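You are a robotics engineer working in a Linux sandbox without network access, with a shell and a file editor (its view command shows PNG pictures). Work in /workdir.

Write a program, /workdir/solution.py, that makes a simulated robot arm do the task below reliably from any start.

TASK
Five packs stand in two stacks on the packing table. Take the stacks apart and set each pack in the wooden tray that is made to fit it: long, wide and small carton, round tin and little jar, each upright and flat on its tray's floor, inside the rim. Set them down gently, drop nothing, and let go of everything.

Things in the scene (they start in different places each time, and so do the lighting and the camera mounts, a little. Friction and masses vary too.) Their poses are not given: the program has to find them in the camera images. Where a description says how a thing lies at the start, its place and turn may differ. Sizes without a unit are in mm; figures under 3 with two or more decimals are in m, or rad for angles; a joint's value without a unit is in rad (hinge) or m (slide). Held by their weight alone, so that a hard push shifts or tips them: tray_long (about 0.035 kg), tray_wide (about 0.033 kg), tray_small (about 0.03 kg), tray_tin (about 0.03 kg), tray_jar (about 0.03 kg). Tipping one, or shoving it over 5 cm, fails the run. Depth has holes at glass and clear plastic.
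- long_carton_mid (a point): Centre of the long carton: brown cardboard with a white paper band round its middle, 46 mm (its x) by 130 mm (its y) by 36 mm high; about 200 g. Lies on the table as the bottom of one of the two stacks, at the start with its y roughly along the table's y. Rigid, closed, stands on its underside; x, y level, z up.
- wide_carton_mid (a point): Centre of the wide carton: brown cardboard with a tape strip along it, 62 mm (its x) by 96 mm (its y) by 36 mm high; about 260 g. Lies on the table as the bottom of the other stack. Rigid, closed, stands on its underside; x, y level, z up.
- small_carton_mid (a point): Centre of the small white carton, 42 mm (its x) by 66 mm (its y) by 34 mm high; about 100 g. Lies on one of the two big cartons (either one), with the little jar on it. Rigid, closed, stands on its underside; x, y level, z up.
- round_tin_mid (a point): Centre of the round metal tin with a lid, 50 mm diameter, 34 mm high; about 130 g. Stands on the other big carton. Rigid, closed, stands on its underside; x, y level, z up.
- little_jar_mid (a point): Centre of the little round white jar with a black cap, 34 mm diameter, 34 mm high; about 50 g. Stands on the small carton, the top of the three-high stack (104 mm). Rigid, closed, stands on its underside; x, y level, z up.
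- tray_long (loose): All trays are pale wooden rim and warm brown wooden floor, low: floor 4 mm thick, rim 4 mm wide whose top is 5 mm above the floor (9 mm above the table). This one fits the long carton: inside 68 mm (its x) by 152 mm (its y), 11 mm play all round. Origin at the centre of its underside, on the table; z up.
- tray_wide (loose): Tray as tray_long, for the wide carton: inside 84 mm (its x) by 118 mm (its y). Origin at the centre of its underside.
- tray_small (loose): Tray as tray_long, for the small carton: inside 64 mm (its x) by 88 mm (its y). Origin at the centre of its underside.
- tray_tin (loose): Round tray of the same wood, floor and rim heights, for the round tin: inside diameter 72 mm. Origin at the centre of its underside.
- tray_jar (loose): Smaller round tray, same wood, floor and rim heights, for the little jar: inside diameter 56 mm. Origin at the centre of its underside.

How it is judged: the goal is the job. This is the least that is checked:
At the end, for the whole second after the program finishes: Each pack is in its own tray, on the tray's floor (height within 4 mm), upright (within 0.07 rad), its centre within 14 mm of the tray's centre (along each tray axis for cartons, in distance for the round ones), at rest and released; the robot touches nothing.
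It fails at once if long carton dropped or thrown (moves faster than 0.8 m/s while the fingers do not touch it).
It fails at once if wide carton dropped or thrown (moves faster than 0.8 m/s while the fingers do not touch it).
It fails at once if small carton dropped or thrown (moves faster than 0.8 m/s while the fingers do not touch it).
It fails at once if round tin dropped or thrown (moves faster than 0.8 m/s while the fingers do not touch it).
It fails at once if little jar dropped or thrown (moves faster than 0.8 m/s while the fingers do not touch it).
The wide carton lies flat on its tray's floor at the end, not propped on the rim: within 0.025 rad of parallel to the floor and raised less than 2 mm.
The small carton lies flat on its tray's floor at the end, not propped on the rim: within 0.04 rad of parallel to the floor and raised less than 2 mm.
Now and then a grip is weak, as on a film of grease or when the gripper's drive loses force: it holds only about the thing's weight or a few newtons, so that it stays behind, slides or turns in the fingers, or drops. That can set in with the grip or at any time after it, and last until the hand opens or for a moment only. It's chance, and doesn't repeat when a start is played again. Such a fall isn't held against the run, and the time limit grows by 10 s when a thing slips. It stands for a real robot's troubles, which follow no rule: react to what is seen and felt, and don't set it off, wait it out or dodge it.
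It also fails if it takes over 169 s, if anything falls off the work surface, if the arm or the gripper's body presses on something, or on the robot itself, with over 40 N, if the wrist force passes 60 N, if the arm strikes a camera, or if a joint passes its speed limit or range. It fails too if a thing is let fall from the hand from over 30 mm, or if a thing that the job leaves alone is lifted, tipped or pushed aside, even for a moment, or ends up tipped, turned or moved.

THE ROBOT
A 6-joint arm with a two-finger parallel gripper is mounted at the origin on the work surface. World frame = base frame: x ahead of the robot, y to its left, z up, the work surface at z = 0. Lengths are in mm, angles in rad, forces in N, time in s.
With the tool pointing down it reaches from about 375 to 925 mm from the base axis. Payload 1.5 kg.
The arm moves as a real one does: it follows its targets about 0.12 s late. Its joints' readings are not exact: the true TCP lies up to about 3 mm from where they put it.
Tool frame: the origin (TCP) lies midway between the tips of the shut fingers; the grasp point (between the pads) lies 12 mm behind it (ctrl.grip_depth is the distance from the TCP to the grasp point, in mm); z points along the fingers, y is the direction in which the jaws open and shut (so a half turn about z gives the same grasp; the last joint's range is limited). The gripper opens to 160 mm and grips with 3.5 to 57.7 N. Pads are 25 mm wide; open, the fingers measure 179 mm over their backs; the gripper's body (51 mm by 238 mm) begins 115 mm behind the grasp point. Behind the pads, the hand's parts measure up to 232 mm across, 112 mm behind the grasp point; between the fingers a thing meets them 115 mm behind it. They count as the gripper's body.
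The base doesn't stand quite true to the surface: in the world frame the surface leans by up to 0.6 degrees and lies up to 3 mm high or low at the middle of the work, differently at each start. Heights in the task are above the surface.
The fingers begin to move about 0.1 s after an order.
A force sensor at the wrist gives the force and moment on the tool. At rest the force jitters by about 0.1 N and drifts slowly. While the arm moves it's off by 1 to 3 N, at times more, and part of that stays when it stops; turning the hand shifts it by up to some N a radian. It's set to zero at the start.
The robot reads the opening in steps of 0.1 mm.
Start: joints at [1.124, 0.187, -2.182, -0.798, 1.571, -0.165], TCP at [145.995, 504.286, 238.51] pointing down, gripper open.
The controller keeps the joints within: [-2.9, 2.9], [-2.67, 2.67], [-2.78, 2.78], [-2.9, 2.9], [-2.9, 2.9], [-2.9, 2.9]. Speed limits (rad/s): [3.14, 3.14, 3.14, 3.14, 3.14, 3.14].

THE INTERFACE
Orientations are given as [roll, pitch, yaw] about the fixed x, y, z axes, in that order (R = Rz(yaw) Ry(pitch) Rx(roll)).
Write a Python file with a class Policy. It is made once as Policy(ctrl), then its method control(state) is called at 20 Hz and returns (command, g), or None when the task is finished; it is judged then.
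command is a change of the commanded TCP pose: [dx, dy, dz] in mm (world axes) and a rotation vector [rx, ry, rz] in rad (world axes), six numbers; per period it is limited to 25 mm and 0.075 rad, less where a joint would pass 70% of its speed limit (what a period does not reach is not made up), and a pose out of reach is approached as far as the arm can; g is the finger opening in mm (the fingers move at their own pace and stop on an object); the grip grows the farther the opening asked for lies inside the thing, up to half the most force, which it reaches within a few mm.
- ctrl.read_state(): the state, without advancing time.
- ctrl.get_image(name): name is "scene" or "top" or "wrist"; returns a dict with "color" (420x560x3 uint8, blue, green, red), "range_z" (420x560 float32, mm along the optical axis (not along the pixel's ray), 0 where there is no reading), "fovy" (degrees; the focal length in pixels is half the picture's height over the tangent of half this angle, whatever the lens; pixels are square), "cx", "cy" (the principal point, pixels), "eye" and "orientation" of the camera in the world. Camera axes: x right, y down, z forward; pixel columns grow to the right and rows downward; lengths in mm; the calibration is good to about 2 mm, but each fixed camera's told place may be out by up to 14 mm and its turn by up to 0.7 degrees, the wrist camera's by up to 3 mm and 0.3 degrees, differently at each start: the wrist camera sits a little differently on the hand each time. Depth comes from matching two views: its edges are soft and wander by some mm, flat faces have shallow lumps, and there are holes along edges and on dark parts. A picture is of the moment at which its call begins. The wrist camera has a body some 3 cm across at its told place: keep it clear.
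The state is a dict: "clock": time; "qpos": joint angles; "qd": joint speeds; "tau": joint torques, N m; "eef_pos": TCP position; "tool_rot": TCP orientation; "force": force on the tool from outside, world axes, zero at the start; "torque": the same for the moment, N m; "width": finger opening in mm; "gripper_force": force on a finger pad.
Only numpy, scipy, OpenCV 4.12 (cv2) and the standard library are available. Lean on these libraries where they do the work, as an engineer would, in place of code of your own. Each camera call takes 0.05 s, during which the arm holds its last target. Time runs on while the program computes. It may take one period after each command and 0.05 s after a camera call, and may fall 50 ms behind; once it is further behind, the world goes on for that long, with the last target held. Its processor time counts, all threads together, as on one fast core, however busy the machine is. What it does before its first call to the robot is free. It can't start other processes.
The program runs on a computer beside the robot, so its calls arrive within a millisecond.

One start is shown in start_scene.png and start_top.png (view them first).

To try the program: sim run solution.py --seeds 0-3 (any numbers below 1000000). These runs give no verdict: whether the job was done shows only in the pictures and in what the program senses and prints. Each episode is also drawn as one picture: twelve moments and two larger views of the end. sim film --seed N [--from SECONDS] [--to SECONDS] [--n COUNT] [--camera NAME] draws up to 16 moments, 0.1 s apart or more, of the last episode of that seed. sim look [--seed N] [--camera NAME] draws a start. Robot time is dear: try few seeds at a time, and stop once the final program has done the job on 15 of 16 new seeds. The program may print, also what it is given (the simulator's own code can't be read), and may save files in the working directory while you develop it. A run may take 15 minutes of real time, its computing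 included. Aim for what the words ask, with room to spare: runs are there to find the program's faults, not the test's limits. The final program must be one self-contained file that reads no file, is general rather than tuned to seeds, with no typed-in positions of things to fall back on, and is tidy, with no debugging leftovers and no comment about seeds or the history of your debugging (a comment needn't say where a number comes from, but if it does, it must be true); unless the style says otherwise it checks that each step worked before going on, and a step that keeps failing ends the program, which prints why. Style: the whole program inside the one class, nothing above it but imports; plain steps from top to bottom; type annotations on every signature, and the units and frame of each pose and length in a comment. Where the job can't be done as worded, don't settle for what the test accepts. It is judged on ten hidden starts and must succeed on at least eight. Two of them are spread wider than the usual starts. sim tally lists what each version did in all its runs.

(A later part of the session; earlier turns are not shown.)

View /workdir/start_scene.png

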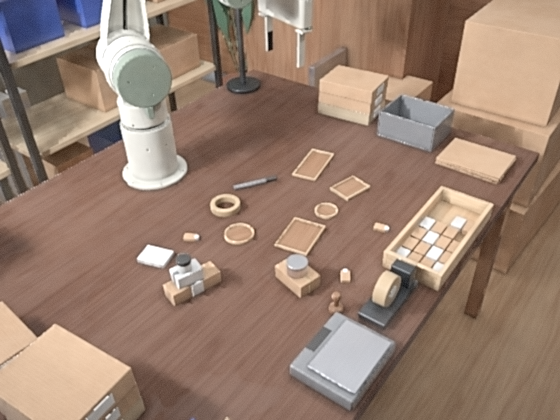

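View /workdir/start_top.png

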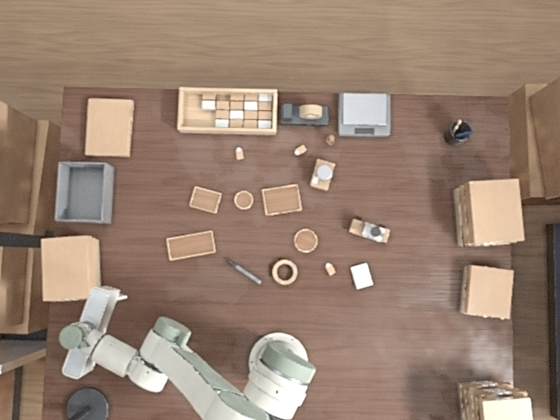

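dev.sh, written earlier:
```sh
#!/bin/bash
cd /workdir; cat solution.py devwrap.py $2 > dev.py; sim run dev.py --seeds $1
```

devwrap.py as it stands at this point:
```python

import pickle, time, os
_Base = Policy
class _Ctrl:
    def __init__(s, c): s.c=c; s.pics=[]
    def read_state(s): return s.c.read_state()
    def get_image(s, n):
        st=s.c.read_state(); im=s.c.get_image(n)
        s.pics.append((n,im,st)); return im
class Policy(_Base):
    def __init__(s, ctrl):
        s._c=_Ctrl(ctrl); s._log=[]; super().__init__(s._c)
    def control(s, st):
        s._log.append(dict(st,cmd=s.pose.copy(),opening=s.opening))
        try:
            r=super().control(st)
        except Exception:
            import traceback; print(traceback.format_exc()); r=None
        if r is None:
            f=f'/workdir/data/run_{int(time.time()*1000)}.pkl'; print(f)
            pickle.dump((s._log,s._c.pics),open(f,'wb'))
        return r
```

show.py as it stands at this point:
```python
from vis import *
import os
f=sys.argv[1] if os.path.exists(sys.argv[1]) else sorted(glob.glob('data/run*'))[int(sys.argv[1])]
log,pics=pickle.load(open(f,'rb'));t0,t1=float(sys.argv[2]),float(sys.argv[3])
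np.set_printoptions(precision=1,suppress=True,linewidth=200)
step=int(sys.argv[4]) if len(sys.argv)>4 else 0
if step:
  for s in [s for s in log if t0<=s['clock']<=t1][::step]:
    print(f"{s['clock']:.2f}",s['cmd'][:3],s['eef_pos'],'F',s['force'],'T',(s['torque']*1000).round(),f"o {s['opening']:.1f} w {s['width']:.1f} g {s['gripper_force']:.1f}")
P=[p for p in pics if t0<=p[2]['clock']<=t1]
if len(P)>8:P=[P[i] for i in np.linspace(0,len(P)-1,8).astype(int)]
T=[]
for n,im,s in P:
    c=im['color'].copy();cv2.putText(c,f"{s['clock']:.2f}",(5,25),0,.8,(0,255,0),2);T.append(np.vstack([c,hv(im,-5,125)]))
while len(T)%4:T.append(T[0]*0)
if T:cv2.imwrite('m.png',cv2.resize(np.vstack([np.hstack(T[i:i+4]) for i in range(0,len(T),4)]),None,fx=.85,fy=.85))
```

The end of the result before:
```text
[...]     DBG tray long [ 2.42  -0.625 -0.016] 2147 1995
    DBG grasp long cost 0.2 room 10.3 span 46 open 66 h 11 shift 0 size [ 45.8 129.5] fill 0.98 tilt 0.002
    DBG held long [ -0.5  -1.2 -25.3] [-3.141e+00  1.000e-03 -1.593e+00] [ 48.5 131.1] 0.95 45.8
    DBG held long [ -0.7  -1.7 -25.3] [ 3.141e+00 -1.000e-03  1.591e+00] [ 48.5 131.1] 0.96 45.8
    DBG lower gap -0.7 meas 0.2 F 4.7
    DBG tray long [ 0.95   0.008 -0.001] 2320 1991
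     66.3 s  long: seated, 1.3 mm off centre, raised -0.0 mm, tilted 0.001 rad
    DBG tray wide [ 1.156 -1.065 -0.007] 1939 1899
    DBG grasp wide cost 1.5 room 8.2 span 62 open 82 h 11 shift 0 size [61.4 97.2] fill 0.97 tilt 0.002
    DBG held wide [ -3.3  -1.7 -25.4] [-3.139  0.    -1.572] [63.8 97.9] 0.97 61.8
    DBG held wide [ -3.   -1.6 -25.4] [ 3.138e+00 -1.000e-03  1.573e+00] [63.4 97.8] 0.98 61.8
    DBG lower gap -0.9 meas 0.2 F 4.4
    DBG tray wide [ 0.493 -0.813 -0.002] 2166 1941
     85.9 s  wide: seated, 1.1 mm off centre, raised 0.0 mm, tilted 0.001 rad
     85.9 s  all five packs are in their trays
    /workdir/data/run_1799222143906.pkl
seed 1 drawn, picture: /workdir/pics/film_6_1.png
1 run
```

```bash
cd /workdir; rm -f data/run_*; python3 - <<'E'
s=open('/workdir/devwrap.py').read()
s=s.replace("import pickle, time, os","import pickle, time, os, sys")
s=s.replace("s.pics.append((n,im,st)); return im","""if sys._getframe(2).f_code.co_name!='sag': s.pics.append((n,dict(im,range_z=(im['range_z']*20).clip(0,65000).astype(np.uint16),color=cv2.imencode('.jpg',im['color'])[1]),st))
        return im""")
s=s.replace("    def control(s, st):","""    def sag(s):
        r=super().sag(); s._log[-1]['sag']=(np.median(r),np.percentile(np.abs(r),80)); return r
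    def control(s, st):""")
s=s.replace("print(f)\n","print(f, 'max sag', max([0]+[l['sag'][1] for l in s._log if 'sag' in l]))\n")
open('/workdir/devwrap.py','w').write(s)
s=open('/workdir/show.py').read()
s=s.replace("np.set_printoptions","pics=[(n,dict(im,range_z=im['range_z'].astype(np.float32)/20,color=cv2.imdecode(im['color'],1)),s) for n,im,s in pics]\nnp.set_printoptions")
s=s.replace("g {s['gripper_force']:.1f}\")","g {s['gripper_force']:.1f}\",np.array(s.get('sag',[])))")
open('/workdir/show.py','w').write(s)
E
./dev.sh 2-5 | grep -v "DBG \(held\|tray\)"
```

View /workdir/pics/film_6_1.png

```text
seed 2: ran (87.48 s, 0.53 s of it while the program computed)
  peaks (forces smoothed over 0.04 s; joint_speed as a share of its limit): {'wrist_N': 5.64, 'joint_speed': 0.44}
  printed:
    DBG resync [ 2.614e+00  1.147e+00  2.713e+00 -2.000e-03 -1.000e-02 -0.000e+00]
    DBG resync [-2.396e+00  1.492e+00 -2.809e+00  3.000e-03  6.000e-03  1.000e-03]
    DBG grasp jar cost 0.0 room 10.7 span 34 open 54 h 11 shift 0 size [32.6 33.2] fill 0.81 tilt 0.007
    DBG lower gap -1.6 meas 0.7 F 4.9
     26.3 s  jar: seated, 0.7 mm off centre, raised 0.3 mm, tilted 0.003 rad
    DBG grasp small cost 1.3 room 30.7 span 42 open 62 h 11 shift 0 size [41.5 66.2] fill 0.97 tilt 0.001
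    DBG lower gap -1.5 meas 0.6 F 2.6
     41.1 s  small: seated, 2.3 mm off centre, raised 0.0 mm, tilted 0.003 rad
    DBG grasp tin cost 0.1 room 10.2 span 50 open 70 h 11 shift 0 size [48.6 48.9] fill 0.80 tilt 0.003
    DBG lower gap -1.5 meas 0.7 F 4.4
     53.8 s  tin: seated, 1.8 mm off centre, raised 0.2 mm, tilted 0.001 rad
    DBG grasp long cost 1.9 room 9.3 span 46 open 66 h 11 shift 0 size [ 47.  131.3] fill 0.97 tilt 0.001
    DBG lower gap -1.5 meas 0.6 F 3.8
     72.2 s  long: seated, 0.4 mm off centre, raised 0.1 mm, tilted 0.000 rad
    DBG grasp wide cost 0.2 room 10.5 span 62 open 82 h 11 shift 0 size [63.7 96.1] fill 0.96 tilt 0.001
    DBG lower gap -1.5 meas 0.8 F 3.6
     86.0 s  wide: seated, 1.6 mm off centre, raised 0.2 mm, tilted 0.002 rad
     86.0 s  all five packs are in their trays
    /workdir/data/run_1799222331768.pkl max sag 0.35153198
seed 3: ran (85.84 s, 0.49 s of it while the program computed)
  peaks (forces smoothed over 0.04 s; joint_speed as a share of its limit): {'wrist_N': 9.83, 'joint_speed': 0.44}
  printed:
    DBG resync [ 2.524e+00  1.419e+00  2.761e+00 -2.000e-03 -1.000e-02 -0.000e+00]
    DBG grasp jar cost 0.0 room 10.7 span 34 open 54 h 11 shift 0 size [32.7 32.8] fill 0.81 tilt 0.007
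    DBG lower gap 0.7 meas 0.3 F 5.7
     23.1 s  jar: seated, 1.4 mm off centre, raised 0.2 mm, tilted 0.003 rad
    DBG grasp small cost 1.1 room 32.6 span 42 open 62 h 11 shift 0 size [41.9 65.9] fill 0.96 tilt 0.002
    DBG lower gap 1.0 meas 0.3 F 2.7
     39.4 s  small: seated, 2.0 mm off centre, raised -0.1 mm, tilted 0.001 rad
    DBG resync [-2.991e+00  9.650e-01 -3.070e+00  3.000e-03  6.000e-03  1.000e-03]
    DBG grasp tin cost 0.0 room 10.5 span 50 open 70 h 11 shift 0 size [48.9 49.7] fill 0.80 tilt 0.001
    DBG lower gap -1.9 meas 0.4 F 4.1
     55.2 s  tin: seated, 1.1 mm off centre, raised 0.1 mm, tilted 0.006 rad
    DBG grasp long cost 1.1 room 10.4 span 46 open 66 h 11 shift 0 size [ 45.8 129.1] fill 0.98 tilt 0.001
    DBG lower gap -2.5 meas 0.2 F 5.3
     69.4 s  long: seated, 0.2 mm off centre, raised 0.0 mm, tilted 0.001 rad
    DBG grasp wide cost 0.2 room 10.2 span 62 open 82 h 11 shift 0 size [62.1 94.9] fill 0.98 tilt 0.003
    DBG lower gap -2.4 meas 0.2 F 4.1
     84.4 s  wide: seated, 1.2 mm off centre, raised 0.0 mm, tilted 0.001 rad
     84.4 s  all five packs are in their trays
    /workdir/data/run_1799222294711.pkl max sag 0.34377143
seed 4: ran (85.81 s, 0.51 s of it while the program computed)
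  peaks (forces smoothed over 0.04 s; joint_speed as a share of its limit): {'wrist_N': 9.61, 'joint_speed': 0.43}
  printed:
    DBG resync [ 2.560e+00  8.990e-01  2.584e+00 -2.000e-03 -1.000e-02 -0.000e+00]
    DBG grasp jar cost 0.0 room 10.4 span 34 open 54 h 11 shift 0 size [32.6 33.3] fill 0.80 tilt 0.005
    DBG lower gap 0.7 meas 0.4 F 5.3
     23.9 s  jar: seated, 1.0 mm off centre, raised 0.1 mm, tilted 0.001 rad
    DBG resync [-3.167e+00  2.530e-01 -3.422e+00  4.000e-03  3.000e-03 -0.000e+00]
    DBG resync [ 2.309e+00 -5.360e-01  3.519e+00 -6.000e-03  3.000e-03  1.000e-03]
    DBG grasp small cost 0.6 room 19.4 span 42 open 62 h 11 shift 0 size [41.3 66.5] fill 0.96 tilt 0.001
    DBG lower gap 0.3 meas -0.0 F 3.3
     38.6 s  small: seated, 1.5 mm off centre, raised -0.1 mm, tilted 0.002 rad
    DBG resync [-2.458e+00  6.390e-01 -3.015e+00  3.000e-03  1.000e-03  0.000e+00]
    DBG grasp tin cost 0.0 room 10.4 span 50 open 70 h 11 shift 0 size [48.3 48.6] fill 0.80 tilt 0.001
    DBG lower gap -2.0 meas 0.3 F 3.4
     51.1 s  tin: seated, 2.5 mm off centre, raised 0.1 mm, tilted 0.001 rad
    DBG grasp long cost 0.7 room 10.2 span 46 open 66 h 11 shift 0 size [ 45.9 129.3] fill 0.97 tilt 0.001
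    DBG lower gap -2.4 meas 0.2 F 3.5
     67.5 s  long: seated, 0.4 mm off centre, raised 0.1 mm, tilted 0.001 rad
    DBG grasp wide cost 1.0 room 10.3 span 62 open 82 h 11 shift 0 size [61.8 95.9] fill 0.98 tilt 0.002
    DBG lower gap -2.5 meas 0.4 F 4.2
     84.3 s  wide: seated, 3.0 mm off centre, raised 0.1 mm, tilted 0.002 rad
     84.3 s  all five packs are in their trays
    /workdir/data/run_1799222290501.pkl max sag 0.33679506
seed 5: ran (95.76 s, 0.41 s of it while the program computed)
  peaks (forces smoothed over 0.04 s; joint_speed as a share of its limit): {'wrist_N': 6.72, 'joint_speed': 0.44}
  printed:
    DBG resync [ 2.273e+00  5.083e+00  4.868e+00 -3.000e-03 -1.400e-02  0.000e+00]
    DBG grasp jar cost 0.0 room 10.7 span 34 open 54 h 11 shift 0 size [32.3 33.8] fill 0.80 tilt 0.007
     17.4 s  jar: poor grip, 33.6 mm wide, 6.3 N
    DBG grasp jar cost 0.0 room 10.7 span 34 open 54 h 11 shift 0 size [32.4 33. ] fill 0.82 tilt 0.007
    DBG lower gap -0.4 meas 0.4 F 5.0
     29.9 s  jar: seated, 1.2 mm off centre, raised 0.1 mm, tilted 0.004 rad
    DBG grasp small cost 1.2 room 29.5 span 42 open 62 h 11 shift 0 size [42.  66.4] fill 0.96 tilt 0.002
    DBG lower gap -0.6 meas 0.1 F 4.0
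     44.0 s  small: seated, 1.3 mm off centre, raised -0.1 mm, tilted 0.001 rad
    DBG grasp tin cost 0.1 room 10.7 span 50 open 70 h 11 shift 0 size [48.8 49.1] fill 0.80 tilt 0.003
    DBG lower gap -0.5 meas 0.5 F 6.5
     59.1 s  tin: seated, 0.8 mm off centre, raised 0.1 mm, tilted 0.004 rad
    DBG grasp long cost 1.2 room 9.3 span 46 open 66 h 11 shift 0 size [ 46.5 130.4] fill 0.97 tilt 0.001
    DBG lower gap -0.7 meas 0.3 F 3.7
     75.2 s  long: seated, 0.9 mm off centre, raised 0.1 mm, tilted 0.000 rad
    DBG grasp wide cost 1.8 room 9.9 span 62 open 82 h 11 shift 0 size [61.4 96.1] fill 0.98 tilt 0.002
    DBG lower gap -0.5 meas 0.3 F 2.6
     94.3 s  wide: seated, 1.0 mm off centre, raised 0.1 mm, tilted 0.002 rad
     94.3 s  all five packs are in their trays
    /workdir/data/run_1799222304403.pkl max sag 0.34820557
seed 2 drawn, picture: /workdir/pics/film_10_2.png
seed 3 drawn, picture: /workdir/pics/film_10_3.png
seed 4 drawn, picture: /workdir/pics/film_10_4.png
seed 5 drawn, picture: /workdir/pics/film_10_5.png
4 run
```

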